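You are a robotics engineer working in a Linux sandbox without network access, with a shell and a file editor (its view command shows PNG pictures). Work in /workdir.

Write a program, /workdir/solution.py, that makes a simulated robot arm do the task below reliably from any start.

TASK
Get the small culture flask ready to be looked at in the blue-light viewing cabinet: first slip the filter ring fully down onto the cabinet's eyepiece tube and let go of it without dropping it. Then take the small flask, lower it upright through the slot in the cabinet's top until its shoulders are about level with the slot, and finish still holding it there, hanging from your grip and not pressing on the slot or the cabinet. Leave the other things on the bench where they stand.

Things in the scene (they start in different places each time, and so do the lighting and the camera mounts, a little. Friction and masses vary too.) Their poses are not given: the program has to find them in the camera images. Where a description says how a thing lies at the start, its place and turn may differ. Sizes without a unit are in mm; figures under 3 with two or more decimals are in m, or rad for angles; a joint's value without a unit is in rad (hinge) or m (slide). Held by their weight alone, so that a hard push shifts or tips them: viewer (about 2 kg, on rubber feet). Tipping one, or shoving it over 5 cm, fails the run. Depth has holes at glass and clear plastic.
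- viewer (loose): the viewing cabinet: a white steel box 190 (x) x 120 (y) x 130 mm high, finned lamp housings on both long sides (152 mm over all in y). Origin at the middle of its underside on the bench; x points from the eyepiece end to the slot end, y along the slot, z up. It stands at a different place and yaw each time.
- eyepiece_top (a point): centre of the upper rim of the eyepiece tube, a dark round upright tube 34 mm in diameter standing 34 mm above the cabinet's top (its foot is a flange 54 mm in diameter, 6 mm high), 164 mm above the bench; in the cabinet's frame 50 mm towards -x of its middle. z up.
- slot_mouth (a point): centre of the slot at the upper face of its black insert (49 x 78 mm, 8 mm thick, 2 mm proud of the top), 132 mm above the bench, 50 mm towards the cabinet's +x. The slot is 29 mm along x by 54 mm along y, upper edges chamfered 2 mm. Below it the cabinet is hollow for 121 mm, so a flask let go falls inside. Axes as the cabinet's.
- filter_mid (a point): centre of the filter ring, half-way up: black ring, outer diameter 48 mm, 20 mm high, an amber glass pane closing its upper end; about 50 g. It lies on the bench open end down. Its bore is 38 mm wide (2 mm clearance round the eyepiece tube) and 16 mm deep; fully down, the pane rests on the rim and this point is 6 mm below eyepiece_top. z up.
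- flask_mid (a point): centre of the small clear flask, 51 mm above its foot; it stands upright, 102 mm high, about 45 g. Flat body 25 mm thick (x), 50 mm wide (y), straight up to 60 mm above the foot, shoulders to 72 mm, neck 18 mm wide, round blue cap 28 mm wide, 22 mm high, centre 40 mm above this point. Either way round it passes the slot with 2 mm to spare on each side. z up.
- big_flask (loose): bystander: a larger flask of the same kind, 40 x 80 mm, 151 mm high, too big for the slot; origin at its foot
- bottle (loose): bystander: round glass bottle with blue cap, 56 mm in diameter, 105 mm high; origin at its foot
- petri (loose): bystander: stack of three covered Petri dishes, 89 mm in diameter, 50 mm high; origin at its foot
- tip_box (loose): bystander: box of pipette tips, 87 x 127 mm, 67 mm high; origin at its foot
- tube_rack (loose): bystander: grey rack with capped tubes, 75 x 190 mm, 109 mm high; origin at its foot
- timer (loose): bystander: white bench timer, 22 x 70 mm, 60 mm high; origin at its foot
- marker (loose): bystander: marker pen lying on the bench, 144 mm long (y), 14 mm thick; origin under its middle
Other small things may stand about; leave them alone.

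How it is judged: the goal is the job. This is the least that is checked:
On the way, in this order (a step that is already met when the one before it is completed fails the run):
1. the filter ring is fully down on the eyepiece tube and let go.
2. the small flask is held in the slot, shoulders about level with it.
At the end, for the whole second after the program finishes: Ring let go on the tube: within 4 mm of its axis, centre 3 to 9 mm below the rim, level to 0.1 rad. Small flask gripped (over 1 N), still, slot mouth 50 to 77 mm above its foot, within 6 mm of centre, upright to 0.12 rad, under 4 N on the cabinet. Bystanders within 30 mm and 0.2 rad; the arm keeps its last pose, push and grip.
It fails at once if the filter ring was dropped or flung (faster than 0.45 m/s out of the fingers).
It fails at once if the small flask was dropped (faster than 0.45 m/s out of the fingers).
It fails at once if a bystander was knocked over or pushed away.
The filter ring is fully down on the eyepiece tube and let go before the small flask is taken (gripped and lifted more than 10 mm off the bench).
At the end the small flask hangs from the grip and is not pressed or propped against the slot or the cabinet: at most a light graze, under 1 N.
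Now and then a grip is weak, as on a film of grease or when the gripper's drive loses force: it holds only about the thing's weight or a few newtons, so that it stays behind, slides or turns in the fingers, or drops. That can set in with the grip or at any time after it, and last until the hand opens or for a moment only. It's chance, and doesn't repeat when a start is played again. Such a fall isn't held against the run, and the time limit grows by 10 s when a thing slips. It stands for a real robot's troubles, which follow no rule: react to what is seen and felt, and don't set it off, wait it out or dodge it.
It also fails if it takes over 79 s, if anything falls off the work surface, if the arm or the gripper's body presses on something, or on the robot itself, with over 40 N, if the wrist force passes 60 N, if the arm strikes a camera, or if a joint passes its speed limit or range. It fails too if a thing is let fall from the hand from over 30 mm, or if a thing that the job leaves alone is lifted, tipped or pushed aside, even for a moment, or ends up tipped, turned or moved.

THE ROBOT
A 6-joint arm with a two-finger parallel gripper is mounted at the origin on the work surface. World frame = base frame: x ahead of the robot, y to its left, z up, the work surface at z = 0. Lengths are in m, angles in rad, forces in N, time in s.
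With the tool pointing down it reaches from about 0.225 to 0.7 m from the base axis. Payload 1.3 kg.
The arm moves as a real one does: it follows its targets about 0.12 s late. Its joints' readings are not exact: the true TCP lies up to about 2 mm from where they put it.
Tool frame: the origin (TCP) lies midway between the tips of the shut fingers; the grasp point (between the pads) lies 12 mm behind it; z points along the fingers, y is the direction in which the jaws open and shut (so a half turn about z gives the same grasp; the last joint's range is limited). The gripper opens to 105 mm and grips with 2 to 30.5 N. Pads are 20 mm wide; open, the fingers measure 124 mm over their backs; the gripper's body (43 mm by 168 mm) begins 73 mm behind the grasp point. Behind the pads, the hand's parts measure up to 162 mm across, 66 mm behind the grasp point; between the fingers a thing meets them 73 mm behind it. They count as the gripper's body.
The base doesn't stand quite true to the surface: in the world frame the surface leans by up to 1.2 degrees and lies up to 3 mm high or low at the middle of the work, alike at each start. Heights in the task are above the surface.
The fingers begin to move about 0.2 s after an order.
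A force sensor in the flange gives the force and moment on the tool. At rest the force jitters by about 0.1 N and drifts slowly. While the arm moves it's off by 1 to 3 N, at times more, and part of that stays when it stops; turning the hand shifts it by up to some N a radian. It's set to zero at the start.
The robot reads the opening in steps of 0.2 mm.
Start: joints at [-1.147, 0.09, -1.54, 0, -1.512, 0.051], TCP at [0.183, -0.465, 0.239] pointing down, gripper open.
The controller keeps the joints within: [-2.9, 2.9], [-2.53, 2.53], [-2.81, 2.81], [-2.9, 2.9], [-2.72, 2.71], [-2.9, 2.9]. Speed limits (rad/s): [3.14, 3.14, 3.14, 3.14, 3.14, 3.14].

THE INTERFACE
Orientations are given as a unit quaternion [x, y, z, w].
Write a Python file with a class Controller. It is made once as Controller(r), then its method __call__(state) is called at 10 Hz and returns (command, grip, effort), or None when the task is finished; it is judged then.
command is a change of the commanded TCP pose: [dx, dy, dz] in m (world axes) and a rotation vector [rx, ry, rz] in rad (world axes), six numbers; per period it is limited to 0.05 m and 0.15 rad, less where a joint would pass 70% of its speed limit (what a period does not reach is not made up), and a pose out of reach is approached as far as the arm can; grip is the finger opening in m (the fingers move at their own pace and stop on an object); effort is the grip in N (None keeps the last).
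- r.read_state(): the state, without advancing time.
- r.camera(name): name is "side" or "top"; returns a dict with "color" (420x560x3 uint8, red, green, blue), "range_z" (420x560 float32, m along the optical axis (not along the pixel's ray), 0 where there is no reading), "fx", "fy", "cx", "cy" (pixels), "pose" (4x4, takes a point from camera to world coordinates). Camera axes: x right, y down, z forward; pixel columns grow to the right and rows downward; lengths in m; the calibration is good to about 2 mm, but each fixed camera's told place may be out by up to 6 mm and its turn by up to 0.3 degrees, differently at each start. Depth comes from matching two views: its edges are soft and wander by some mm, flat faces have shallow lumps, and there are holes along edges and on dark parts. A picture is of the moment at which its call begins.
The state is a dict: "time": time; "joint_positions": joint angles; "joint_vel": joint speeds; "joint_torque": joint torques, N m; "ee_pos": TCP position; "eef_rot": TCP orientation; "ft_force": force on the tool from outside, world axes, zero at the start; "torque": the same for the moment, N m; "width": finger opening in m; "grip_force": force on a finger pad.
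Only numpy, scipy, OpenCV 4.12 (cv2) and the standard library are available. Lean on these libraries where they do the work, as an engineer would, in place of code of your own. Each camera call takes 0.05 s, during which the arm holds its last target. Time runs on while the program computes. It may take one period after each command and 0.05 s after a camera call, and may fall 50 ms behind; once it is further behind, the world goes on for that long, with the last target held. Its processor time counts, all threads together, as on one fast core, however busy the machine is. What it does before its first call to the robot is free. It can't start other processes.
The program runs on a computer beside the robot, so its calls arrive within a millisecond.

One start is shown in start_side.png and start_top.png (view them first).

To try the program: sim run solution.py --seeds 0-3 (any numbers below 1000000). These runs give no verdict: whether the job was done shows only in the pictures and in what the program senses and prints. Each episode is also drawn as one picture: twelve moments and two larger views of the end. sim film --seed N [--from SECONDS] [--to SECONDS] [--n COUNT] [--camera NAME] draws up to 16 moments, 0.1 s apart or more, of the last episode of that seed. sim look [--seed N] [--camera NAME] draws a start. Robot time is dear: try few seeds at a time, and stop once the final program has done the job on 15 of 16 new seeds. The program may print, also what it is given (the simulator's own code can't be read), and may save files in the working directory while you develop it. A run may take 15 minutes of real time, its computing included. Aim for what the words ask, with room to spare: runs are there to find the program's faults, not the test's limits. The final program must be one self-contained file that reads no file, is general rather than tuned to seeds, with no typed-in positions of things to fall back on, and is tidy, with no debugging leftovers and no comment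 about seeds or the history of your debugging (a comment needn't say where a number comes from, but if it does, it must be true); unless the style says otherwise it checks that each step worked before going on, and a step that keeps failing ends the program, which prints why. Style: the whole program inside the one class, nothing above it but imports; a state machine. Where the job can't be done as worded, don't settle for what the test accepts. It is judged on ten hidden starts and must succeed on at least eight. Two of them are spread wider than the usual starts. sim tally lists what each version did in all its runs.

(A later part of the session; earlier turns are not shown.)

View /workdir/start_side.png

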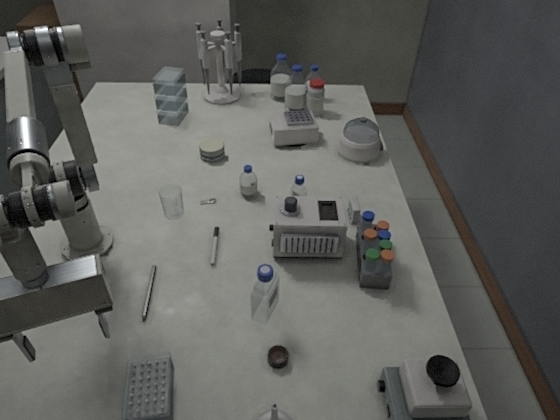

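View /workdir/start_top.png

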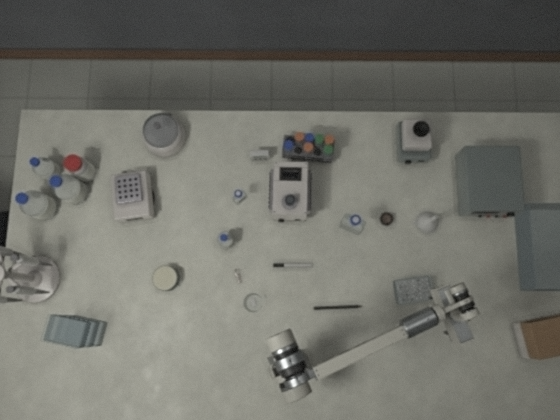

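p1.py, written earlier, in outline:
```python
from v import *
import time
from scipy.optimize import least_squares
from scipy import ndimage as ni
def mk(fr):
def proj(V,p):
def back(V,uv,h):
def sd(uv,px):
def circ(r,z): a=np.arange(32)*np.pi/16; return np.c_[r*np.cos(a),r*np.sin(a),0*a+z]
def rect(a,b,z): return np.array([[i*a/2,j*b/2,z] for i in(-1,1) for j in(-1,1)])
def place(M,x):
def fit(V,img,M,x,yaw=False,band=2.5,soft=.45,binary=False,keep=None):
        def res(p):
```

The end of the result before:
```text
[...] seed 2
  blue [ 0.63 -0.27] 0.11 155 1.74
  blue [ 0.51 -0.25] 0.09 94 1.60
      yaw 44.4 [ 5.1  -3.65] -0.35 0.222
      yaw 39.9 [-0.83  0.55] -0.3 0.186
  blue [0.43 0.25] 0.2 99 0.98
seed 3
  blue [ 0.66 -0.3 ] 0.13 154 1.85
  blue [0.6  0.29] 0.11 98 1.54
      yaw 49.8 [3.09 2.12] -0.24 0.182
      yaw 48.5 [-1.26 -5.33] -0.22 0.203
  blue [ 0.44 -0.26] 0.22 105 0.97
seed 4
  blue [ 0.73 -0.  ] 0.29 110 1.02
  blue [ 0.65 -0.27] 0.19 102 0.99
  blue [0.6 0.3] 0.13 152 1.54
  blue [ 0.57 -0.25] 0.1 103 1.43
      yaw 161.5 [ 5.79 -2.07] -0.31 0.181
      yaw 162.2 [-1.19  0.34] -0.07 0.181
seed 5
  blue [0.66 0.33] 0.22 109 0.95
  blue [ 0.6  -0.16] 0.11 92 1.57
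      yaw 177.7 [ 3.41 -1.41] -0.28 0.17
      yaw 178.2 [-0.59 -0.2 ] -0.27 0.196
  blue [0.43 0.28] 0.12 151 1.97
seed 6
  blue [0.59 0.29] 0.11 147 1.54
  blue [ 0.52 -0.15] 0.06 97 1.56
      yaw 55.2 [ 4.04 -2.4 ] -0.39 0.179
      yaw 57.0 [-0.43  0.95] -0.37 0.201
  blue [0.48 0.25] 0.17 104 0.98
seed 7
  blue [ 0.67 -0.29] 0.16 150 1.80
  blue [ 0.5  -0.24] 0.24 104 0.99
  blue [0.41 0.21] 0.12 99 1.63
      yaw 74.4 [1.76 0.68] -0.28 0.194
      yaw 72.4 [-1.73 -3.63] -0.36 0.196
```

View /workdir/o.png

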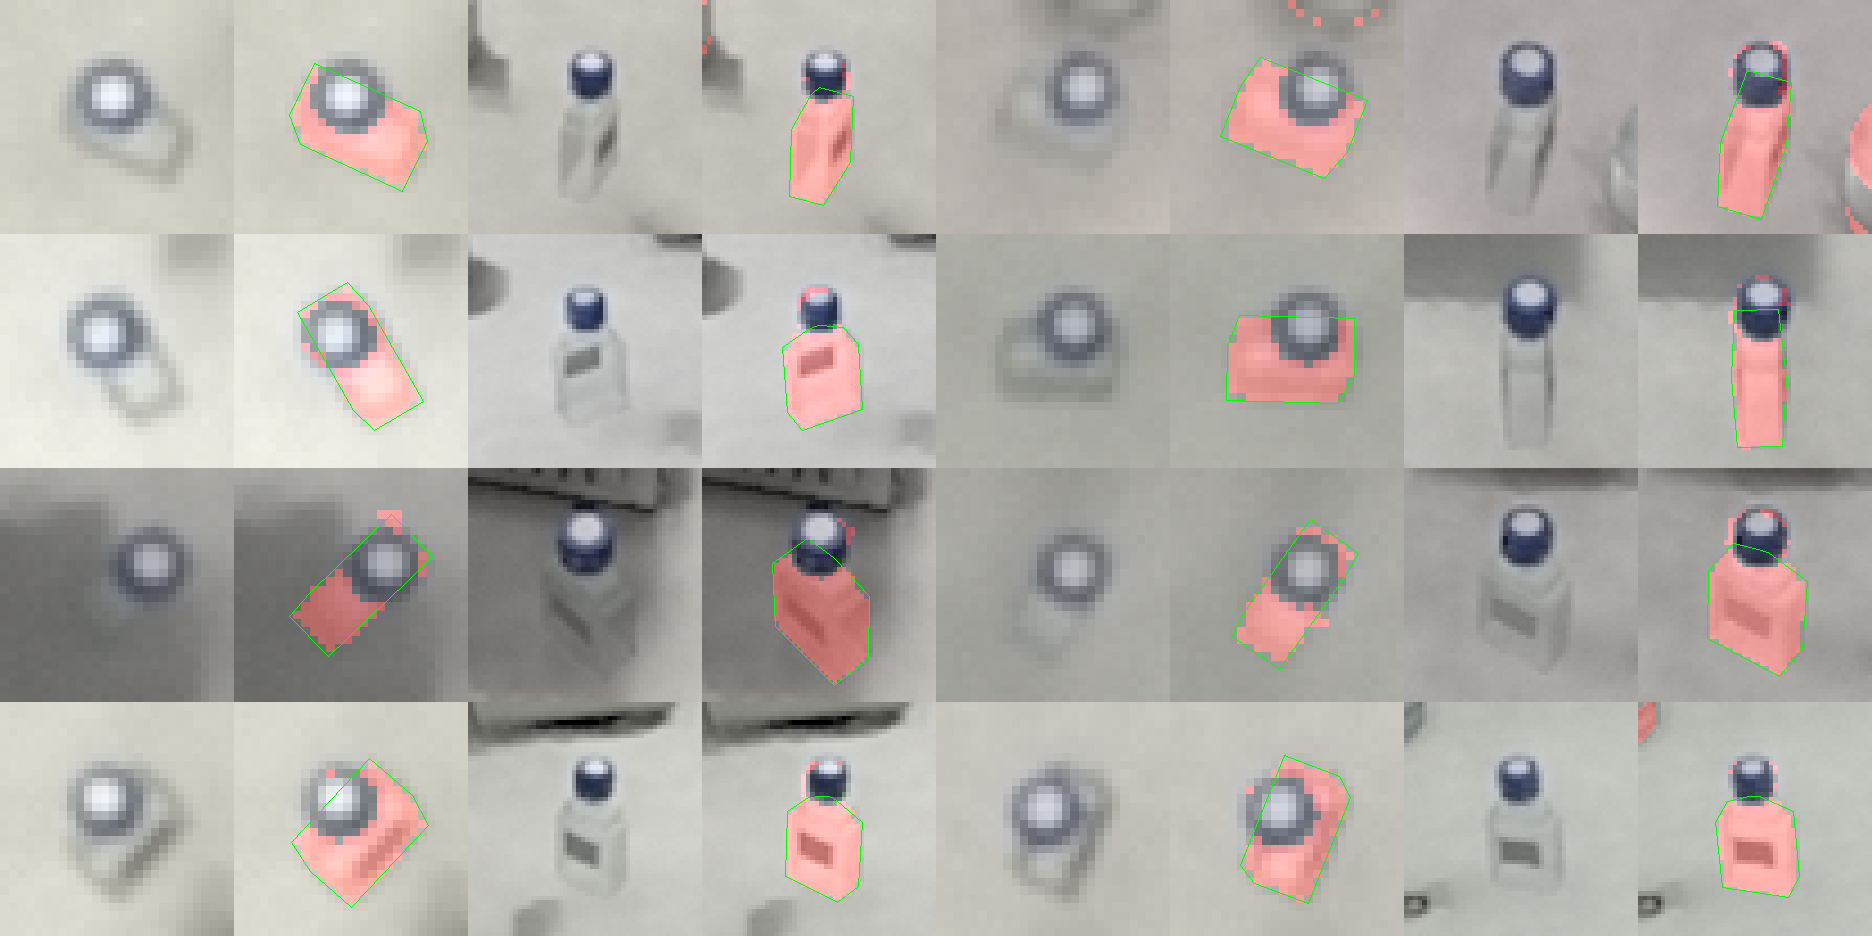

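```bash
cd /workdir; cat > k.py <<'E'
from p1 import *
log,pics=pickle.load(open('ex1b.pkl','rb'))
q=np.array([l['joint_positions'] for l in log]);p=np.array([l['ee_pos'] for l in log])
print(q[[0,60,260]])
r=np.hypot(p[:,0],p[:,1])
for s2 in(1,-1):
  for s3 in(1,-1):
    a=s2*q[:,1];b=a+s3*q[:,2]
    A=np.r_[np.c_[np.sin(a),np.sin(b),np.cos(b),0*a,1+0*a],np.c_[np.cos(a),np.cos(b),-np.sin(b),1+0*a,0*a]]
    k,e=np.linalg.lstsq(A,np.r_[r,p[:,2]],rcond=None)[:2];print(s2,s3,k.round(4)*1e3,e)
g=[]
for k,(st,pp) in pics.items():
    g.append(mk(pp['side'])['glass'][250:310,325:375])
g.append(mk(load(5)['side'])['glass'][250:310,325:375])
print([int(x.sum()) for x in g],[int((x^g[0]).sum()) for x in g],[np.round(ni.center_of_mass(x),2) for x in g])
E
python3 k.py
```

```text
[[-1.15  0.09 -1.54  0.   -1.51  0.05]
 [ 0.25  0.06 -1.75 -0.   -1.32  1.82]
 [-0.41  0.47 -1.58 -0.   -1.08  1.16]]
1 1 [ 297.9 -115.7    0.6 -126.6  349.2] [0.74]
1 -1 [329.9 471.    2.7 -59.4   1. ] [0.]
-1 1 [-269.8  536.5  203.5  342.8 1027.9] [0.09]
-1 -1 [  89.4 -166.3  197.8  271.6  663.3] [0.85]
[87, 89, 87, 85, 96, 87] [0, 8, 2, 2, 11, 4] [array([10.15, 45.13]), array([ 9.99, 45.13]), array([ 9.97, 45.21]), array([10.18, 45.13]), array([ 9.48, 45.27]), array([ 9.93, 45.23])]
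```

```bash
cd /workdir; cat > solution.py <<'E'
import cv2
import numpy as np
from scipy import ndimage
from scipy.optimize import least_squares
from scipy.spatial.transform import Rotation


class Controller:
    """Seats the filter ring on the eyepiece, then hangs the small flask in the slot.

    A state machine: each state is a generator that yields one command per period
    and returns the name of the next state. Poses are in the bench frame (the world
    frame leaned and raised onto the work surface) unless they are called "world".
    A hand's yaw is that of the tool's x axis; the jaws move at right angles to it.
    """

    PERIOD = 0.1
    CAMERAS = ("top", "side")
    WORK_X, WORK_Y = (0.2, 0.76), 0.52
    MAX_TRIES = 4

    CABINET_TOP, SLOT_TOP, TUBE_TOP = 0.130, 0.132, 0.164
    TUBE_TO_SLOT, TUBE_WIDTH = 0.100, 0.034
    RING_WIDTH, RING_HEIGHT, RING_BORE_DEPTH, PANE_RADIUS = 0.048, 0.020, 0.016, 0.019
    FLASK_HEIGHT, CAP_WIDTH, CAP_FOOT, SPOT_RADIUS = 0.102, 0.028, 0.080, 0.009

    RING_GRASP = 0.003      # fingertips above the ring's underside
    FLASK_GRASP = 0.077     # fingertips above the flask's foot
    FLASK_DEPTH = 0.064     # slot mouth above the flask's foot at the end
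    JAW_MARGIN = 0.022      # opening beyond the width of what is to be gripped
    PROBE_EFFORT, HOLD_EFFORT = 2.0, 25.0
    SENSOR_TO_TCP = 0.185
    WRIST_RANGE = 2.7

    class Failure(Exception):
        """The job cannot go on; the message says why."""

    def __init__(self, r):
        self.r = r
        self.now = None
        self.grip, self.effort = 0.07, self.PROBE_EFFORT
        self.target = self.target_rot = self.yaw = None
        self.bench, self.bench_z = Rotation.identity(), 0.0
        self.mounts = {}        # camera -> (rotation matrix, position, depth scale)
        self.sightings = {}     # camera -> what it saw, for the calibration
        self.scene = {}         # camera -> latest view of the uncovered bench
        self.tube_touch = None  # world position of eyepiece_top, found by touch
        self.tube = self.slot = self.ring = self.flask = None
        self.held = None        # (width, state to enter if the thing is lost)
        self.tries = {}
        self.enter("survey")

    # ------------------------------------------------------------ state machine

    def enter(self, state):
        self.state = state
        self.tries[state] = self.tries.get(state, 0) + 1
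        if self.tries[state] > self.MAX_TRIES:
            raise self.Failure("the step keeps failing")
        self.steps = getattr(self, "state_" + state)()

    def __call__(self, state):
        self.now = state
        if self.target is None:
            self.sync()
        try:
            if self.held and state["width"] < self.held[0] - 0.006:
                print(f"{self.state}: the thing slipped out of the fingers")
                recovery, self.held = self.held[1], None
                self.enter(recovery)
            while True:
                try:
                    return next(self.steps), self.grip, self.effort
                except StopIteration as end:
                    if end.value is None:
                        return None
                    self.enter(end.value)
        except self.Failure as failure:
            print(f"Stopped in {self.state}: {failure}")
            return None

    def state_survey(self):
        """Find the cabinet, the ring and the flask in both cameras."""
        for name in self.CAMERAS:
            self.scene[name] = self.look(name, frames=5)
        if not self.sight_things():
            yield from self.wait(2)
            return "survey"
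        self.calibrate()
        return "probe_tube"

    def state_probe_tube(self):
        """Feel for the eyepiece with the jaws and tie the cameras to that point."""
        across = self.hand_yaw(self.slot[2] + np.pi / 2, self.tube)
        centre, level = self.tube.copy(), self.TUBE_TOP - 0.018
        self.grip = 0.07
        yield from self.travel([*centre, self.TUBE_TOP + 0.025], across)
        yield from self.move([*centre, level], speed=0.08)
        along = self.hand_yaw(self.slot[2], self.tube)
        for count, yaw in enumerate((across, along, across, along)):
            yield from self.move([*centre, level], yaw)
            yield from self.wait(4)
            self.sync()
            shift = yield from self.feel_tube()
            if shift is None:
                yield from self.move([*centre, self.TUBE_TOP + 0.04])
                yield from self.park(centre)
                return "survey"
            jaws = self.heading(yaw + np.pi / 2)
            centre += jaws * (shift + (self.tcp()[:2] - centre) @ jaws)
            if count and abs(shift) < 0.007:
                break
        self.grip = 0.07
        yield from self.move([*centre, self.CABINET_TOP + 0.011], speed=0.05)
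        if (yield from self.lower_to_contact(self.CABINET_TOP - 0.012)) is None:
            raise self.Failure("the cabinet's top is not where it was seen")
        rim = self.tcp()[2] + self.TUBE_TOP - self.CABINET_TOP
        self.tube_touch = self.to_world([*centre, rim])
        yield from self.move([*centre, rim + 0.025], speed=0.12)
        self.calibrate()
        return "take_ring"

    def state_take_ring(self):
        grasp = self.ring + [0, 0, self.RING_GRASP]
        if not (yield from self.take(grasp, self.RING_WIDTH, self.slot[2] + np.pi / 2, 0.028)):
            return "find_ring"
        self.held = (self.now["width"], "find_ring")
        return "seat_ring"

    def state_seat_ring(self):
        """Lower the ring over the tube; if it lands on the rim, move towards the contact."""
        rim = self.TUBE_TOP + self.RING_GRASP
        seated = rim - self.RING_BORE_DEPTH
        aim = self.tube.copy()
        yaw = self.hand_yaw(self.slot[2] + np.pi / 2, aim)
        yield from self.travel([*aim, rim + 0.02], yaw, self.RING_GRASP, speed=0.2)
        for _ in range(6):
            yield from self.move([*aim, rim + 0.006], speed=0.04)
            free = yield from self.lower_to_contact(seated - 0.006)
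            if free is None or self.tcp()[2] < seated + 0.004:
                break
            load = (yield from self.mean_wrench(4)) - free
            contact = self.contact_point(load, self.RING_GRASP)
            yield from self.move([*aim, rim + 0.008], speed=0.04)
            aim += 0.002 * contact / np.linalg.norm(contact)
        else:
            raise self.Failure("the ring does not go onto the tube")
        self.held = None
        yield from self.move(self.tcp(), speed=0.02)
        yield from self.open_jaws(self.RING_WIDTH + self.JAW_MARGIN)
        yield from self.move([*aim, self.TUBE_TOP + 0.045], speed=0.12)
        return "check_ring"

    def state_check_ring(self):
        yield from self.wait(2)
        view = self.look("side")
        self.follow_cabinet(view)
        return "take_flask" if self.ring_is_seated(view) else "find_ring"

    def state_find_ring(self):
        """Look for the ring again after it slipped, stayed behind or did not seat."""
        yield from self.park(self.tcp()[:2])
        self.follow_cabinet(self.scene["side"])
        if self.ring_is_seated(self.scene["side"]):
            return "take_flask"
        self.ring = self.locate_ring()
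        return "take_ring"

    def state_take_flask(self):
        grasp = np.array([*self.flask[:2], self.FLASK_GRASP])
        if not (yield from self.take(grasp, self.CAP_WIDTH, self.flask[2] + np.pi / 2, 0.034)):
            return "find_flask"
        self.held = (self.now["width"], "find_flask")
        self.flask_turn = self.flask[2] - self.yaw
        self.flask_drop = self.FLASK_GRASP
        return "gauge_flask"

    def state_gauge_flask(self):
        """Over the slot, see how the flask hangs: two looks, half a turn apart."""
        hover = np.array([*self.slot[:2], self.SLOT_TOP + self.flask_drop + 0.022])
        sight = hover - self.mounts["side"][1]
        facing = np.arctan2(sight[1], sight[0])
        first = self.hand_yaw(facing, hover)
        second = first + np.pi * np.sign(np.arctan2(hover[1], hover[0]) - first)
        yield from self.travel(hover, first, self.flask_drop, speed=0.2)
        looks = []
        for yaw in (first, second):
            yield from self.move(hover, yaw)
            yield from self.wait(4)
            looks.append((self.look("side"), self.tcp(), yaw))
        if not self.measure_hang(looks):
            return "gauge_flask"
        return "lower_flask"

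    def state_lower_flask(self):
        """Lower the flask through the slot, yielding to whatever it brushes."""
        yaw = self.hand_yaw(self.slot[2] - self.flask_turn, self.slot)
        aim = self.slot[:2] - self.turned(self.flask_offset, yaw)
        mouth = self.SLOT_TOP + self.flask_drop
        yield from self.move([*aim, mouth + 0.022], yaw)
        yield from self.move([*aim, mouth + 0.008], speed=0.03)
        yield from self.wait(3)
        self.free = yield from self.mean_wrench(3)
        blocked = 0
        while self.goal()[2] > mouth - self.FLASK_DEPTH:
            load = self.wrench() - self.free
            shift, turn = self.give_way(load)
            if load[2] > 1.5:
                blocked += 1
                descent = -0.0002 * (load[2] - 1.5)
            else:
                descent = 0.001 if self.goal()[2] > mouth - 0.008 else 0.002
            if blocked > 20:
                yield from self.move([*self.goal()[:2], mouth + 0.022], speed=0.05)
                return "gauge_flask"
            yield self.command(self.goal() + [*shift, -descent], self.yaw + turn)
        return "check_flask"

    def state_check_flask(self):
        """Make sure that the flask hangs free, at the right height."""
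        for _ in range(6):
            yield from self.wait(4)
            load = (yield from self.mean_wrench(4)) - self.free
            if np.linalg.norm(load[:3]) < 0.6:
                break
            push = np.linalg.norm(load[:2])
            shift = load[:2] / max(push, 0.3) * 0.0007
            turn = np.clip(0.4 * load[5], -0.012, 0.012)
            yield from self.move(self.goal() + [*shift, 0], self.yaw + turn)
        else:
            raise self.Failure("the flask keeps touching the slot")
        print("Done: the ring is seated and the flask hangs in the slot.")
        return None

    def state_find_flask(self):
        """Look for the flask again after it slipped or stayed behind."""
        yield from self.park(self.tcp()[:2])
        top, side = (self.scene[name] for name in self.CAMERAS)
        guess = self.detect_flask(top)
        if guess is None:
            raise self.Failure("the flask no longer stands on the bench")
        fits = [fit for fit in (self.fit_flask(view, guess) for view in (top, side)) if fit]
        if not fits:
            raise self.Failure("the flask cannot be made out")
        self.flask = np.array([*np.mean([fit[0] for fit in fits], axis=0),
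                               self.mean_axis([fit[1] for fit in fits])])
        return "take_flask"

    # ------------------------------------------------------------------- motion

    @staticmethod
    def heading(angle):
        return np.array([np.cos(angle), np.sin(angle)])

    @staticmethod
    def turned(xy, angle):
        c, s = np.cos(angle), np.sin(angle)
        return np.asarray(xy) @ np.array([[c, s], [-s, c]])

    @staticmethod
    def axis_gap(angle):
        """An angle reduced to a quarter turn either way."""
        return (angle + np.pi / 2) % np.pi - np.pi / 2

    @staticmethod
    def mean_axis(angles):
        return np.angle(np.exp(2j * np.array(angles)).sum()) / 2

    def to_world(self, point):
        return self.bench.apply(point) + [0, 0, self.bench_z]

    def to_bench(self, point):
        return self.bench.inv().apply(point - np.array([0, 0, self.bench_z]))

    def tcp(self):
        return self.to_bench(self.now["ee_pos"])

    def goal(self):
        return self.to_bench(self.target)

    def sync(self):
        """Take the pose of the resting arm as the commanded one."""
        self.target = np.array(self.now["ee_pos"])
        self.target_rot = Rotation.from_quat(self.now["eef_rot"])
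        if self.yaw is None:
            axis = self.target_rot.apply([1, 0, 0])
            self.yaw = np.arctan2(axis[1], axis[0])

    def hand_yaw(self, axis, place):
        """Of the yaws half a turn apart, the nearest that the last joint allows there."""
        options = self.yaw + self.axis_gap(axis - self.yaw) + np.pi * np.array([0, 1, -1])
        options = options[abs(options - np.arctan2(place[1], place[0])) < self.WRIST_RANGE]
        return options[np.argmin(abs(options - self.yaw))]

    def command(self, point, yaw):
        """The command that puts the target there, with the hand square to the bench."""
        target = self.to_world(point)
        rot = self.bench * Rotation.from_euler("xz", [np.pi, yaw])
        change = np.r_[target - self.target, (rot * self.target_rot.inv()).as_rotvec()]
        self.target, self.target_rot, self.yaw = target, rot, yaw
        return change

    def wait(self, periods):
        for _ in range(periods):
            yield np.zeros(6)

    def move(self, point, yaw=None, speed=0.3):
        """A straight move that speeds up and slows down smoothly."""
        start, start_yaw = self.goal(), self.yaw
        way, turn = np.asarray(point) - start, 0.0 if yaw is None else yaw - start_yaw
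        cruise = max(np.linalg.norm(way) / speed, abs(turn) / 1.4) / self.PERIOD
        ramp = int(np.clip(np.ceil(cruise), 1, 4))
        pace = np.convolve(np.ones(max(int(np.ceil(cruise)), 1)), np.ones(ramp))
        for share in np.cumsum(pace) / pace.sum():
            yield self.command(start + share * way, start_yaw + share * turn)

    def travel(self, point, yaw, hang=0.0, speed=0.35):
        """Up, across and down, with a load that hangs so far below the fingertips."""
        start = self.goal()
        height = max(self.skyline(start[:2], np.asarray(point[:2])) + hang + 0.02, point[2])
        if start[2] < height - 0.003:
            yield from self.move([*start[:2], height], speed=min(speed, 0.2))
        yield from self.move([*point[:2], height], yaw, speed)
        if height > point[2]:
            yield from self.move(point, speed=0.2)

    def park(self, place):
        """Take the empty hand out of the cameras' way and look at the bench afresh."""
        yield from self.open_jaws(0.07)
        bearing = np.arctan2(place[1], place[0])
        bearing = -0.9 if bearing > -0.1 else 0.7
        spot = 0.28 * self.heading(bearing)
        yield from self.travel([*spot, 0.22], self.hand_yaw(self.yaw, spot))
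        yield from self.wait(2)
        for name in self.CAMERAS:
            self.scene[name] = self.look(name)

    # ----------------------------------------------------------- grip and touch

    def open_jaws(self, width):
        self.grip = width
        for _ in range(15):
            if self.now["width"] > width - 0.006:
                return
            yield np.zeros(6)
        raise self.Failure("the fingers do not open")

    def close_jaws(self, effort):
        """Shut the fingers until they stop; returns the opening."""
        self.grip, self.effort = 0.0, effort
        yield from self.wait(4)
        for _ in range(15):
            before = self.now["width"]
            yield np.zeros(6)
            if abs(self.now["width"] - before) < 0.0003:
                break
        return self.now["width"]

    def take(self, grasp, width, best_yaw, own_radius):
        """Grip the round thing at `grasp` from above; says whether it is held."""
        self.grip = width + self.JAW_MARGIN
        yaw = self.hand_yaw(self.clear_yaw(grasp, best_yaw, own_radius), grasp)
        yield from self.travel(grasp + [0, 0, 0.035], yaw)
        yield from self.move(grasp, speed=0.07)
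        yield from self.wait(2)
        return abs((yield from self.close_jaws(self.HOLD_EFFORT)) - width) < 0.004

    def wrench(self):
        return np.r_[self.now["ft_force"], self.now["torque"]]

    def mean_wrench(self, periods):
        samples = []
        for _ in range(periods):
            yield np.zeros(6)
            samples.append(self.wrench())
        return np.mean(samples, axis=0)

    def feel_tube(self):
        """Close gently on the tube; returns its offset from the TCP along the jaws."""
        free = self.wrench()
        width = yield from self.close_jaws(self.PROBE_EFFORT)
        load = (yield from self.mean_wrench(2)) - free
        side = np.sign(load[:2] @ self.heading(self.yaw + np.pi / 2))
        self.grip = 0.07
        touching = self.tcp()
        yield from self.open_jaws(0.07)
        if width < self.TUBE_WIDTH - 0.008:
            return None
        bend = (touching - self.tcp())[:2] @ self.heading(self.yaw + np.pi / 2)
        return side * max(width - self.TUBE_WIDTH, 0.0) / 2 + bend

    def lower_to_contact(self, floor):
        """Creep down until something resists; returns the free wrench, None if nothing did."""
        samples = [self.wrench()]
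        while self.goal()[2] > floor - 0.002:
            yield self.command(self.goal() - [0, 0, 0.0011], self.yaw)
            free = np.median(samples[-8:], axis=0)
            if self.wrench()[2] - free[2] > 1.8:
                return free
            samples.append(self.wrench())
        return None

    def contact_point(self, load, depth):
        """Where, off the tool's axis, a load acts on a face `depth` below the TCP."""
        lever = self.SENSOR_TO_TCP + depth
        fx, fy, fz, tx, ty, _ = load
        return np.array([-ty - lever * fx, tx - lever * fy]) / max(fz, 1.0)

    def give_way(self, load):
        """The shift and the turn by which the hand yields to a load in one period."""
        push = np.linalg.norm(load[:2])
        shift = load[:2] / max(push, 1e-6) * np.clip(0.0003 * (push - 0.7), 0.0, 0.0004)
        turn = np.sign(load[5]) * np.clip(0.3 * (abs(load[5]) - 0.025), 0.0, 0.01)
        return shift, turn

    # ---------------------------------------------------------------- obstacles

    def obstacles(self):
        """Points on everything that stands on the bench, the cabinet and its ring included."""
        top = self.scene["top"]
        points = self.cloud(top)[top["depth"] > 0]
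        points = points[(points[:, 2] > 0.015) & (points[:, 2] < 0.2)]
        box = np.mgrid[-0.145:0.046:0.005, -0.076:0.077:0.008, self.CABINET_TOP:1].reshape(3, -1).T
        ring = self.disc(self.RING_WIDTH / 2, self.TUBE_TOP + 0.004) + [*self.tube, 0]
        return np.vstack([points, self.placed(box, self.slot), ring])

    def glass_near(self, place):
        """Points round a place that may be glass: no camera sees past them."""
        grid = np.mgrid[-0.12:0.121:0.006, -0.12:0.121:0.006, 0.015:0.13:0.012].reshape(3, -1).T
        grid += [*place[:2], 0]
        top, side = (self.scene[name] for name in self.CAMERAS)
        grid = grid[self.sample(top, top["glass"], grid) > 0.9]
        rot, position, scale = self.mounts["side"]
        hidden = self.sample(side, side["depth"], grid) * scale < (grid - position) @ rot[:, 2]
        return grid[hidden]

    def skyline(self, start, end):
        """The greatest height of anything near the line between two places."""
        points = self.obstacles()
        way = end - start
        share = np.clip((points[:, :2] - start) @ way / max(way @ way, 1e-9), 0, 1)
        near = np.linalg.norm(points[:, :2] - start - share[:, None] * way, axis=1) < 0.065
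        return max(points[near, 2].max(initial=0.0), self.SLOT_TOP)

    def clear_yaw(self, grasp, best_yaw, own_radius):
        """The yaw nearest the best one at which the open hand has room at the grasp."""
        points = np.vstack([self.obstacles(), self.glass_near(grasp)]) - grasp
        distance = np.linalg.norm(points[:, :2], axis=1)
        points = points[(distance > own_radius + 0.006) & (distance < 0.14)]
        fingers, body = (0.010, self.grip / 2 + 0.010, 0.0), (0.022, 0.084, 0.078)
        turns = np.linspace(-np.pi / 2, np.pi / 2, 37)
        room = np.full(len(turns), 0.02)
        for i, turn in enumerate(turns):
            local = abs(self.turned(points[:, :2], -best_yaw - turn))
            for half_x, half_y, underside in (fingers, body):
                gaps = np.c_[local - [half_x, half_y], underside - points[:, 2]]
                gaps = np.linalg.norm(np.maximum(gaps, 0), axis=1)
                room[i] = min(room[i], gaps.min(initial=1.0))
        choice = np.argmax(room - 0.002 * abs(turns))
        if room[choice] < 0.002:
            raise self.Failure("there is no room for the hand")
        return best_yaw + turns[choice]

    # ------------------------------------------------------------------ cameras

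    def look(self, name, frames=4):
        """Several pictures merged; glass is where depth is missing in all of them."""
        shots = [self.r.camera(name) for _ in range(frames)]
        color = sum(shot["color"].astype(np.float32) for shot in shots) / frames
        count = sum((shot["range_z"] > 0).astype(np.float32) for shot in shots)
        first = shots[0]
        return {"name": name, "color": color, "grey": color @ np.full(3, 1 / 3, np.float32),
                "depth": sum(shot["range_z"] for shot in shots) / np.maximum(count, 1),
                "glass": (count == 0).astype(np.float32), "pose": np.array(first["pose"]),
                "focal": np.array([first["fx"], first["fy"]]),
                "centre": np.array([first["cx"], first["cy"]])}

    def project(self, view, points):
        rot, position, _ = self.mounts[view["name"]]
        local = (np.asarray(points) - position) @ rot
        return local[..., :2] / local[..., 2:] * view["focal"] + view["centre"]

    def unproject(self, view, pixel, height):
        """The place at that height which a pixel shows."""
        rot, position, _ = self.mounts[view["name"]]
        ray = rot @ np.r_[(pixel - view["centre"]) / view["focal"], 1]
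        return (position + ray * (height - position[2]) / ray[2])[:2]

    def cloud(self, view):
        if view.get("mount") is not self.mounts[view["name"]]:
            rot, position, scale = view["mount"] = self.mounts[view["name"]]
            rows, columns = np.indices(view["depth"].shape)
            rays = (np.dstack([columns, rows]) - view["centre"]) / view["focal"]
            rays = np.dstack([rays, np.ones_like(rows)])
            view["cloud"] = (rays * view["depth"][..., None] * scale) @ rot.T + position
        return view["cloud"]

    def sample(self, view, image, points):
        pixels = self.project(view, points)
        return ndimage.map_coordinates(image, [pixels[..., 1], pixels[..., 0]], order=1)

    def in_work_area(self, xy):
        x, y = xy[..., 0], xy[..., 1]
        return (x > self.WORK_X[0]) & (x < self.WORK_X[1]) & (abs(y) < self.WORK_Y)

    def level_camera(self, view):
        """Fit the bench in depth and level the mount on it; returns its corners as seen."""
        told_rot, told_position = view["pose"][:3, :3], view["pose"][:3, 3]
        self.mounts[view["name"]] = (told_rot, told_position, 1.0)
        points = self.cloud(view)[view["depth"] > 0][::5]
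        points = points[self.in_work_area(points) & (abs(points[:, 2]) < 0.035)]
        design, keep = np.c_[points[:, :2], np.ones(len(points))], slice(None)
        for tolerance in (0.015, 0.01, 0.007, 0.007):
            plane = np.linalg.lstsq(design[keep], points[keep, 2], rcond=None)[0]
            keep = abs(design @ plane - points[:, 2]) < tolerance
        level = Rotation.from_rotvec([-plane[1], plane[0], 0]).as_matrix()
        self.mounts[view["name"]] = (level @ told_rot,
                                     level @ (told_position - [0, 0, plane[2]]), 1.0)
        corners = np.array([[x, y, 1] for x in (0.3, 0.65) for y in (-0.3, 0.3)])
        corners[:, 2] = corners @ plane
        return (corners - told_position) @ told_rot

    def calibrate(self):
        """Adjust mounts, bench and things together to all that was seen and felt."""
        def unpack(p):
            bench = Rotation.from_rotvec([p[0], p[1], 0])
            back = bench.inv().as_matrix()
            for name, fix in zip(self.CAMERAS, p[10:].reshape(2, 7)):
                told = self.scene[name]["pose"]
                self.mounts[name] = (back @ Rotation.from_rotvec(fix[:3]).as_matrix() @ told[:3, :3],
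                                     back @ (told[:3, 3] + fix[3:6] - [0, 0, p[2]]), 1 + fix[6])
            self.bench, self.bench_z = bench, p[2]
            self.slot, self.ring = p[3:6].copy(), np.r_[p[6:8], 0.0]
            self.flask[:2] = p[8:10]
            self.tube = self.slot[:2] - self.TUBE_TO_SLOT * self.heading(self.slot[2])

        def misfit(p):
            unpack(p)
            errors = [p[:2] / 0.015, [self.to_world([0.5, 0, 0])[2] / 0.003]]
            for name, fix in zip(self.CAMERAS, p[10:].reshape(2, 7)):
                seen, (rot, position, scale) = self.sightings[name], self.mounts[name]
                errors += [fix / [0.002, 0.002, 0.002, 0.003, 0.003, 0.003, 0.004],
                           (seen["bench"] * scale @ rot[2] + position[2]) / 0.0007]
                if "yaw" in seen:
                    errors.append([(p[5] - seen["yaw"] - fix[2]) / 0.003])
                for thing, point in self.landmarks().items():
                    if thing in seen:
                        errors.append((self.project(self.scene[name], point) - seen[thing]) / 0.2)
            if self.tube_touch is not None:
                errors.append((self.to_world([*self.tube, self.TUBE_TOP]) - self.tube_touch) / 0.0003)
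            return np.concatenate(errors)

        start = np.r_[0, 0, 0, self.slot, self.ring[:2], self.flask[:2], np.zeros(14)]
        fit = least_squares(misfit, start, method="lm", x_scale=0.003)
        unpack(fit.x)
        return fit

    def landmarks(self):
        return {"slot": [*self.slot[:2], self.SLOT_TOP], "ring": [*self.ring[:2], self.RING_HEIGHT],
                "flask": [*self.flask[:2], self.FLASK_HEIGHT]}

    # ------------------------------------------------------------ shape fitting

    @staticmethod
    def disc(radius, *heights):
        angles = np.linspace(0, 2 * np.pi, 32, endpoint=False)
        return np.array([[radius * np.cos(a), radius * np.sin(a), z] for z in heights for a in angles])

    @staticmethod
    def block(length, width, *heights):
        return np.array([[i * length / 2, j * width / 2, z]
                         for z in heights for i in (-1, 1) for j in (-1, 1)])

    def flask_body(self):
        return np.vstack([self.block(0.025, 0.050, 0.0, 0.060), self.disc(0.009, 0.072)])

    def placed(self, shape, pose):
        return np.c_[self.turned(shape[:, :2], pose[2]) + pose[:2], shape[:, 2]]

    def outline(self, view, points):
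        """Corners, sides and outward normals of a convex shape's outline in a picture."""
        pixels = self.project(view, points)
        corners = pixels[cv2.convexHull(pixels.astype(np.float32), returnPoints=False)[:, 0]]
        sides = np.roll(corners, -1, axis=0) - corners
        return corners, sides, sides[:, ::-1] * [1, -1] / np.linalg.norm(sides, axis=1)[:, None]

    def outside(self, view, points, pixels):
        """How far pixels lie outside that outline."""
        corners, _, normals = self.outline(view, points)
        return (pixels @ normals.T - (corners * normals).sum(axis=1)).max(axis=1)

    def fit_outline(self, view, image, shape, pose, contrast, turns=False, cover=None, reach=2.5):
        """Fit (x, y, yaw) of a shape brighter than its surround to the edges in an image.

        Edges that the shape `cover` hides are left out. Returns the pose and the share
        of the outline that lies on an edge of at least the given contrast per pixel.
        """
        image = cv2.GaussianBlur(image, (0, 0), 0.6)
        offsets = np.arange(-reach, reach + 0.01, 0.125)
        p = np.r_[pose[:3], 0.0]
        for _ in range(3):
            corners, sides, normals = self.outline(view, self.placed(shape, p))
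            ends = np.r_[0, np.cumsum(np.linalg.norm(sides, axis=1))]
            along = np.linspace(0, ends[-1], 90, endpoint=False)
            i = np.searchsorted(ends, along, side="right") - 1
            pixels = corners[i] + sides[i] * ((along - ends[i]) / np.diff(ends)[i])[:, None]
            shown = slice(None) if cover is None else self.outside(view, cover, pixels) > 1.5
            pixels, normals = pixels[shown], normals[i][shown]
            lines = (pixels[:, None] + offsets[:, None] * normals[:, None]).astype(np.float32)
            step = 0.5 * normals[:, None].astype(np.float32)
            fall = (cv2.remap(image, lines - step, None, cv2.INTER_CUBIC)
                    - cv2.remap(image, lines + step, None, cv2.INTER_CUBIC))
            peak = fall.max(axis=1)
            found = peak > contrast
            if found.sum() < 12:
                return p[:3], 0.0
            weight = np.maximum(fall[found] - 0.7 * peak[found, None], 0)
            edges = pixels[found] + normals[found] * (weight @ offsets / weight.sum(axis=1))[:, None]

            def misfit(q):
                gaps = self.outside(view, self.placed(shape, q), edges) - q[3]
                return np.r_[gaps, q[3], 0.0 if turns else q[2] - pose[2]]

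            fit = least_squares(misfit, p, x_scale=[0.002, 0.002, 0.1, 1], loss="cauchy",
                                f_scale=0.4, ftol=1e-4, max_nfev=12)
            p = fit.x
        return p[:3], (abs(fit.fun[:-2]) < 0.7).sum() / len(pixels)

    def best_shift(self, view, image, points, reach):
        """The pixel shift at which a shape stands out most brightly from its rim."""
        pixels = self.project(view, points)
        low, high = pixels.min(axis=0).astype(int) - 2, pixels.max(axis=0).astype(int) + 4
        grid = np.mgrid[low[1]:high[1], low[0]:high[0]][::-1].transpose(1, 2, 0)
        gap = self.outside(view, points, grid.reshape(-1, 2)).reshape(grid.shape[:2])
        inner, rim = gap < 0, (gap > 0.3) & (gap < 1.8)
        kernel = (inner / inner.sum() - rim / rim.sum()).astype(np.float32)
        size = high - low + 2 * reach
        window = cv2.getRectSubPix(image, tuple(map(int, size)), tuple((low + high - 1) / 2))
        _, score, _, best = cv2.minMaxLoc(cv2.matchTemplate(window, kernel, cv2.TM_CCORR))
        return np.array(best) - reach, score

    def snap(self, view, image, shape, pose, reach):
        """Move a pose to where the shape matches the image best, to the nearest pixel."""
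        shift, score = self.best_shift(view, image, self.placed(shape, pose), reach)
        height = shape[:, 2].mean()
        pixel = self.project(view, [*pose[:2], height]) + shift
        return np.r_[self.unproject(view, pixel, height), pose[2]], score

    # ---------------------------------------------------------- finding things

    def sight_things(self):
        """Detect the three things from above, then pin them down in each camera."""
        self.sightings = {name: {"bench": self.level_camera(self.scene[name])} for name in self.CAMERAS}
        top = self.scene["top"]
        slot, ring, flask = self.detect_slot(top), self.detect_ring(top), self.detect_flask(top)
        for thing, guess in (("cabinet", slot), ("ring", ring), ("small flask", flask)):
            if guess is None:
                print(f"survey: the {thing} is not to be seen")
                return False
        ring = self.unproject(top, ring, self.RING_HEIGHT)
        self.slot, self.ring, self.flask = slot, np.r_[ring, 0.0], np.r_[flask, 0.0]
        flask_yaws = []
        for name in self.CAMERAS:
            view, seen = self.scene[name], self.sightings[name]
            pose = self.fit_slot(view, slot, reach=12)
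            if pose is None:
                print(f"survey: the {name} camera cannot make out the slot")
                return False
            seen["slot"], seen["yaw"] = self.project(view, [*pose[:2], self.SLOT_TOP]), pose[2]
            seen["slot_pose"] = pose
            bias = pose[:2] - self.sightings["top"]["slot_pose"][:2]
            place = self.fit_ring(view, np.r_[ring + bias, 0.0])
            if place is not None:
                seen["ring"] = self.project(view, [*place, self.RING_HEIGHT])
            fit = self.fit_flask(view, flask + bias)
            if fit:
                seen["flask"] = self.project(view, [*fit[0], self.FLASK_HEIGHT])
                flask_yaws += [fit[1]] if fit[1] is not None else []
        if not flask_yaws or not any("ring" in seen for seen in self.sightings.values()):
            print("survey: the ring or the flask cannot be made out")
            return False
        self.flask[2] = self.mean_axis(flask_yaws)
        self.flask_yaws = flask_yaws
        return True

    def heights(self, view):
        return np.where(view["depth"] > 0, self.cloud(view)[..., 2], 0).astype(np.float32)

    def balanced(self, view):
        """Colours relative to that of the bench."""
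        cloud = self.cloud(view)[::4, ::4]
        bench = self.in_work_area(cloud) & (abs(cloud[..., 2]) < 0.006)
        return view["color"] / np.median(view["color"][::4, ::4][bench], axis=0)

    def peaks(self, view, score, least, height):
        """Pixels of the local maxima of a score that lie in the work area, best first."""
        tops = np.argwhere((score == cv2.dilate(score, np.ones((11, 11)))) & (score > least))
        tops = tops[np.argsort(-score[tuple(tops.T)])][:, ::-1]
        return [pixel for pixel in tops if self.in_work_area(self.unproject(view, pixel, height))]

    def detect_slot(self, view):
        """The cabinet is a level top of its size with a dark insert and a lens on it."""
        heights = self.heights(view)
        level = (abs(heights - self.CABINET_TOP) < 0.018).astype(np.float32)
        lens = cv2.blur(view["glass"], (5, 5)) * cv2.blur(level, (21, 21))
        plate = np.mgrid[-0.13:-0.025:0.01, -0.045:0.046:0.01, self.CABINET_TOP:1].reshape(3, -1).T
        insert = np.mgrid[-0.02:0.021:0.01, -0.03:0.031:0.01, self.SLOT_TOP:1].reshape(3, -1).T
        border = np.vstack([insert * [0.5, 0.1, 1] + [0, y, 0] for y in (-0.049, 0.049)])
        best, best_score = None, 0.25
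        for pixel in self.peaks(view, cv2.GaussianBlur(lens, (0, 0), 1), 0.2, self.TUBE_TOP)[:4]:
            tube = self.unproject(view, pixel, self.TUBE_TOP)
            for yaw in np.arange(-np.pi, np.pi, 0.05):
                pose = np.r_[tube + self.TUBE_TO_SLOT * self.heading(yaw), yaw]
                dark, light = (self.sample(view, view["grey"], self.placed(part, pose)).mean()
                               for part in (insert, border))
                score = (1 - dark / light) * self.sample(view, level, self.placed(plate, pose)).mean()
                if score > best_score:
                    best, best_score = pose, score
        return best

    def fit_slot(self, view, guess, reach):
        insert = self.block(0.049, 0.078, self.SLOT_TOP)
        pose, _ = self.snap(view, -view["grey"], insert, guess, reach)
        pose, share = self.fit_outline(view, -view["grey"], insert, pose, 6, turns=True)
        return pose if share > 0.65 else None

    def follow_cabinet(self, view):
        """Take over any shift of the cabinet since it was measured."""
        pose = self.fit_slot(view, self.slot, reach=8)
        if pose is not None and np.linalg.norm(pose[:2] - self.slot[:2]) > 0.0015:
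            self.slot = pose
            self.tube = pose[:2] - self.TUBE_TO_SLOT * self.heading(pose[2])

    def amber(self, view):
        """Where a picture shows dark, warm-coloured glass."""
        color = cv2.GaussianBlur(self.balanced(view), (0, 0), 0.7)
        warm = color[..., 0] > 1.04 * color[..., 2]
        return view["glass"] * (warm & (color.mean(axis=2) < 0.75))

    def detect_ring(self, view):
        """The pixel at the middle of the ring's amber pane."""
        radius = np.hypot(*np.mgrid[-9:10, -9:10])
        pane, wall = (part / part.sum() for part in (radius < 4.8, (radius > 6.5) & (radius < 8.5)))
        score = cv2.filter2D(self.amber(view), -1, pane) - cv2.filter2D(view["glass"], -1, wall)
        found = self.peaks(view, score, 0.5, self.RING_HEIGHT)
        return found[0] if found else None

    def fit_ring(self, view, guess):
        """The ring's place (x, y), given roughly with the height of its underside."""
        pane = self.disc(self.PANE_RADIUS, guess[2] + self.RING_HEIGHT)
        pose, score = self.snap(view, view["glass"], pane, np.r_[guess[:2], 0.0], reach=4)
        shape = self.disc(self.RING_WIDTH / 2, guess[2], guess[2] + self.RING_HEIGHT)
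        pose, share = self.fit_outline(view, -view["grey"], shape, pose, 4, reach=2.0)
        return pose[:2] if score > 0.5 and share > 0.6 else None

    def locate_ring(self):
        """The middle of the ring's underside, on the bench, the cabinet or the tube."""
        top, side = (self.scene[name] for name in self.CAMERAS)
        pixel = self.detect_ring(top)
        if pixel is None:
            raise self.Failure("the ring is not lying flat anywhere in reach")
        raised = self.unproject(top, pixel, self.CABINET_TOP + self.RING_HEIGHT)
        on_cabinet = self.turned(raised - self.slot[:2], -self.slot[2]) + [0.05, 0]
        if np.linalg.norm(raised - self.tube) < 0.02:
            support = self.TUBE_TOP
        elif np.all(abs(on_cabinet) < [0.095, 0.06]):
            support = self.CABINET_TOP
        else:
            support = 0.0
        guess = np.r_[self.unproject(top, pixel, support + self.RING_HEIGHT), support]
        places = [place for place in (self.fit_ring(view, guess) for view in (top, side))
                  if place is not None]
        return np.r_[np.mean(places, axis=0), support] if places else guess

    def ring_is_seated(self, view):
        pane = self.disc(self.PANE_RADIUS, self.TUBE_TOP + self.RING_HEIGHT - self.RING_BORE_DEPTH)
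        shift, score = self.best_shift(view, self.amber(view), pane + [*self.tube, 0], reach=8)
        return score > 0.5 and abs(shift).max() <= 2

    def detect_flask(self, view):
        """The place of the blue cap that has a white spot and the small flask's height."""
        color, heights = self.balanced(view), self.heights(view)
        blue = cv2.GaussianBlur(color[..., 2] - color[..., :2].mean(axis=2), (0, 0), 2)
        spot = self.disc(self.SPOT_RADIUS, self.FLASK_HEIGHT)
        best, best_gap = None, 0.025
        for pixel in self.peaks(view, blue, 0.03, self.FLASK_HEIGHT):
            guess = np.r_[self.unproject(view, pixel, self.FLASK_HEIGHT), 0.0]
            pose, contrast = self.snap(view, np.ascontiguousarray(color[..., 0]), spot, guess, reach=3)
            gap = abs(np.median(self.sample(view, heights, self.placed(spot * [0.5, 0.5, 1], pose)))
                      - self.FLASK_HEIGHT)
            rim = self.sample(view, color[..., 2] - color[..., 0],
                              self.placed(spot * [1.3, 1.3, 1], pose))
            if contrast > 0.12 and np.percentile(rim, 20) > 0.03 and gap < best_gap:
                best, best_gap = pose[:2], gap
        return best

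    def fit_spot(self, view, guess, reach):
        """The place (x, y) of the white spot on the cap, given roughly with its height."""
        red = np.ascontiguousarray(view["color"][..., 0])
        spot = self.disc(self.SPOT_RADIUS, guess[2])
        pose, _ = self.snap(view, red, spot, np.r_[guess[:2], 0.0], reach)
        pose, share = self.fit_outline(view, red, spot, pose, 5, reach=1.5)
        return pose[:2] if share > 0.6 else None

    def fit_body(self, view, foot, yaws):
        """The flask's yaw from its outline in the depth holes, starting from the best of `yaws`."""
        body = self.flask_body() + [0, 0, foot[2]]
        cap = self.disc(self.CAP_WIDTH / 2, self.CAP_FOOT, self.FLASK_HEIGHT) + foot
        middle = self.project(view, foot + [0, 0, 0.035]).astype(int)
        pixels = np.clip(np.mgrid[-28:29, -28:29].reshape(2, -1).T + middle, 0, [559, 419])
        pixels = pixels[self.outside(view, cap, pixels) > 1]
        votes = 2 * view["glass"][pixels[:, 1], pixels[:, 0]] - 1
        scores = [votes[self.outside(view, self.placed(body, np.r_[foot[:2], yaw]), pixels) < 0].sum()
                  for yaw in yaws]
        pose, share = self.fit_outline(view, view["glass"], body, np.r_[foot[:2], yaws[np.argmax(scores)]],
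                                       0.25, turns=True, cover=cap)
        return pose[2] if share > 0.7 else None

    def fit_flask(self, view, guess):
        """The standing flask's place and yaw (None if its body is hidden), or None."""
        place = self.fit_spot(view, np.r_[guess, self.FLASK_HEIGHT], reach=4)
        if place is None:
            return None
        return place, self.fit_body(view, np.r_[place, 0.0], np.arange(0, np.pi, 0.1))

    def measure_hang(self, looks):
        """Work out the flask's offset, drop and turn in the hand from the two looks."""
        pixels = []
        for view, tcp, _ in looks:
            height = tcp[2] + self.FLASK_HEIGHT - self.flask_drop
            place = self.fit_spot(view, np.r_[tcp[:2], height], reach=6)
            if place is None:
                return False
            pixels.append(self.project(view, [*place, height]))

        def misfit(p):
            return np.concatenate([
                self.project(view, tcp + [*(self.turned(p[:2], yaw) + [p[3], 0]), self.FLASK_HEIGHT - p[2]]) - pixel
                for (view, tcp, yaw), pixel in zip(looks, pixels)])

        fit = least_squares(misfit, [0, 0, self.flask_drop, 0], x_scale=0.001).x
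        self.flask_offset, self.flask_drop = fit[:2], fit[2]
        turns = [self.flask_turn]
        for view, tcp, yaw in looks:
            foot = tcp + [*self.turned(self.flask_offset, yaw), -self.flask_drop]
            seen = self.fit_body(view, foot, yaw + self.flask_turn + np.linspace(-0.2, 0.2, 5))
            if seen is not None:
                turns.append(seen - yaw)
        self.hang_debug = (fit * 1e3, np.degrees(self.axis_gap(np.array(turns) - turns[0])))
        return True
E
cat > off.py <<'E'
import pickle,time,sys,glob,numpy as np,solution
np.set_printoptions(precision=2,suppress=True,linewidth=200)
class R:
    def __init__(s,d): s.d=d;s.i=0
    def camera(s,n): s.i+=1; return s.d[n][s.i%len(s.d[n])]
for f in sorted(glob.glob(sys.argv[1] if len(sys.argv)>1 else 'data/s*.pkl')):
    d=pickle.load(open(f,'rb'));c=solution.Controller(R(d));t=time.process_time()
    for n in c.CAMERAS:c.scene[n]=c.look(n,5)
    ok=c.sight_things();t1=time.process_time()
    if not ok: print(f,'FAIL');continue
    fit=c.calibrate();t2=time.process_time()
    res=[(c.project(c.scene[n],p)-c.sightings[n][k]) if k in c.sightings[n] else np.full(2,np.nan) for n in c.CAMERAS for k,p in c.landmarks().items()]
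    c.grip=.07;a=c.clear_yaw(c.ring+[0,0,.003],c.slot[2]+np.pi/2,.028)-c.slot[2]-np.pi/2;c.grip=.05;b=c.clear_yaw(np.r_[c.flask[:2],.077],c.flask[2]+np.pi/2,.034)-c.flask[2]-np.pi/2
    print(f,'t %.2f %.2f %.2f'%(t1-t,t2-t1,time.process_time()-t2),'cost %.1f'%fit.cost,c.slot[:2]*1e3,np.degrees([c.sightings[n]['yaw'] for n in c.CAMERAS]),c.ring[:2]*1e3,c.flask[:2]*1e3,np.degrees(c.flask_yaws),'turn',np.degrees([a,b]))
    print('     ',np.ravel(res),np.degrees(c.bench.as_rotvec()))
E
OMP_NUM_THREADS=1 OPENBLAS_NUM_THREADS=1 python3 off.py
```

```text
data/s0.pkl t 0.36 0.02 0.05 cost 5.2 [ 545.3  -128.67] [-16.68 -16.67] [ 560.56 -278.11] [579.84 146.15] [154.71 155.42] turn [50.  0.]
      [ 0.07 -0.03 -0.05 -0.08 -0.02  0.1  -0.02 -0.07 -0.05  0.04  0.08  0.02] [-0.78 -0.23  0.  ]
data/s1.pkl t 0.39 0.02 0.04 cost 8.4 [554.97 -14.66] [15.42 15.52] [616.11 231.13] [473.82 292.81] [118.75 118.84] turn [0. 0.]
      [ 0.14 -0.05 -0.12  0.18  0.01 -0.16 -0.04 -0.15  0.16  0.16 -0.14 -0.02] [-0.8  -0.18  0.  ]
data/s2.pkl t 0.34 0.02 0.05 cost 4.5 [ 520.8 -101.1] [-13.88 -13.79] [606.43 392.46] [ 510.14 -249.39] [46.96 40.13] turn [0. 0.]
      [ 0.21 -0.03 -0.07  0.07 -0.15 -0.03 -0.02 -0.21  0.07  0.11 -0.01  0.12] [-0.85 -0.48  0.  ]
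data/s3.pkl t 0.32 0.02 0.04 cost 4.8 [671.11 -74.65] [2.69 2.81] [346.2  281.93] [605.01 298.01] [49.62 49.97] turn [  0. -35.]
      [-0.03  0.1  -0.06 -0.11  0.06  0.01  0.07  0.02 -0.1   0.09  0.   -0.1 ] [-1.09 -0.25  0.  ]
data/s4.pkl t 0.34 0.02 0.04 cost 10.3 [583.66 -41.63] [-14.7  -14.21] [427.03 292.17] [ 579.84 -254.8 ] [161.48 161.77] turn [ 0. 35.]
      [ 0.03 -0.18 -0.03  0.33  0.02 -0.17 -0.14 -0.01  0.31  0.05 -0.11 -0.  ] [-0.85 -0.11  0.  ]
data/s5.pkl t 0.35 0.02 0.04 cost 3.6 [567.56  76.23] [-7.47 -7.23] [ 509.67 -247.15] [ 600.24 -164.78] [ -1.36 178.36] turn [0. 0.]
      [ 0.05  0.11 -0.02  0.03 -0.01 -0.14  0.08 -0.07  0.02  0.02 -0.09  0.02] [-0.81 -0.18  0.  ]
data/s6.pkl t 0.38 0.02 0.04 cost 4.5 [552.91  65.67] [-3.83 -4.22] [ 597.48 -399.54] [ 531.  -144.6] [56.42 56.21] turn [0. 0.]
      [ 0.   -0.05 -0.07  0.11  0.05 -0.07 -0.04 -0.    0.06  0.04 -0.05 -0.04] [-1.05 -0.47  0.  ]
data/s7.pkl t 0.41 0.02 0.04 cost 2.3 [691.33  -6.11] [-9.26 -9.05] [582.93 289.97] [410.66 213.81] [74.15 72.37] turn [0. 0.]
      [ 0.04  0.08 -0.05 -0.09  0.    0.01  0.05 -0.07 -0.07  0.1   0.01 -0.  ] [-0.93 -0.35  0.  ]
```

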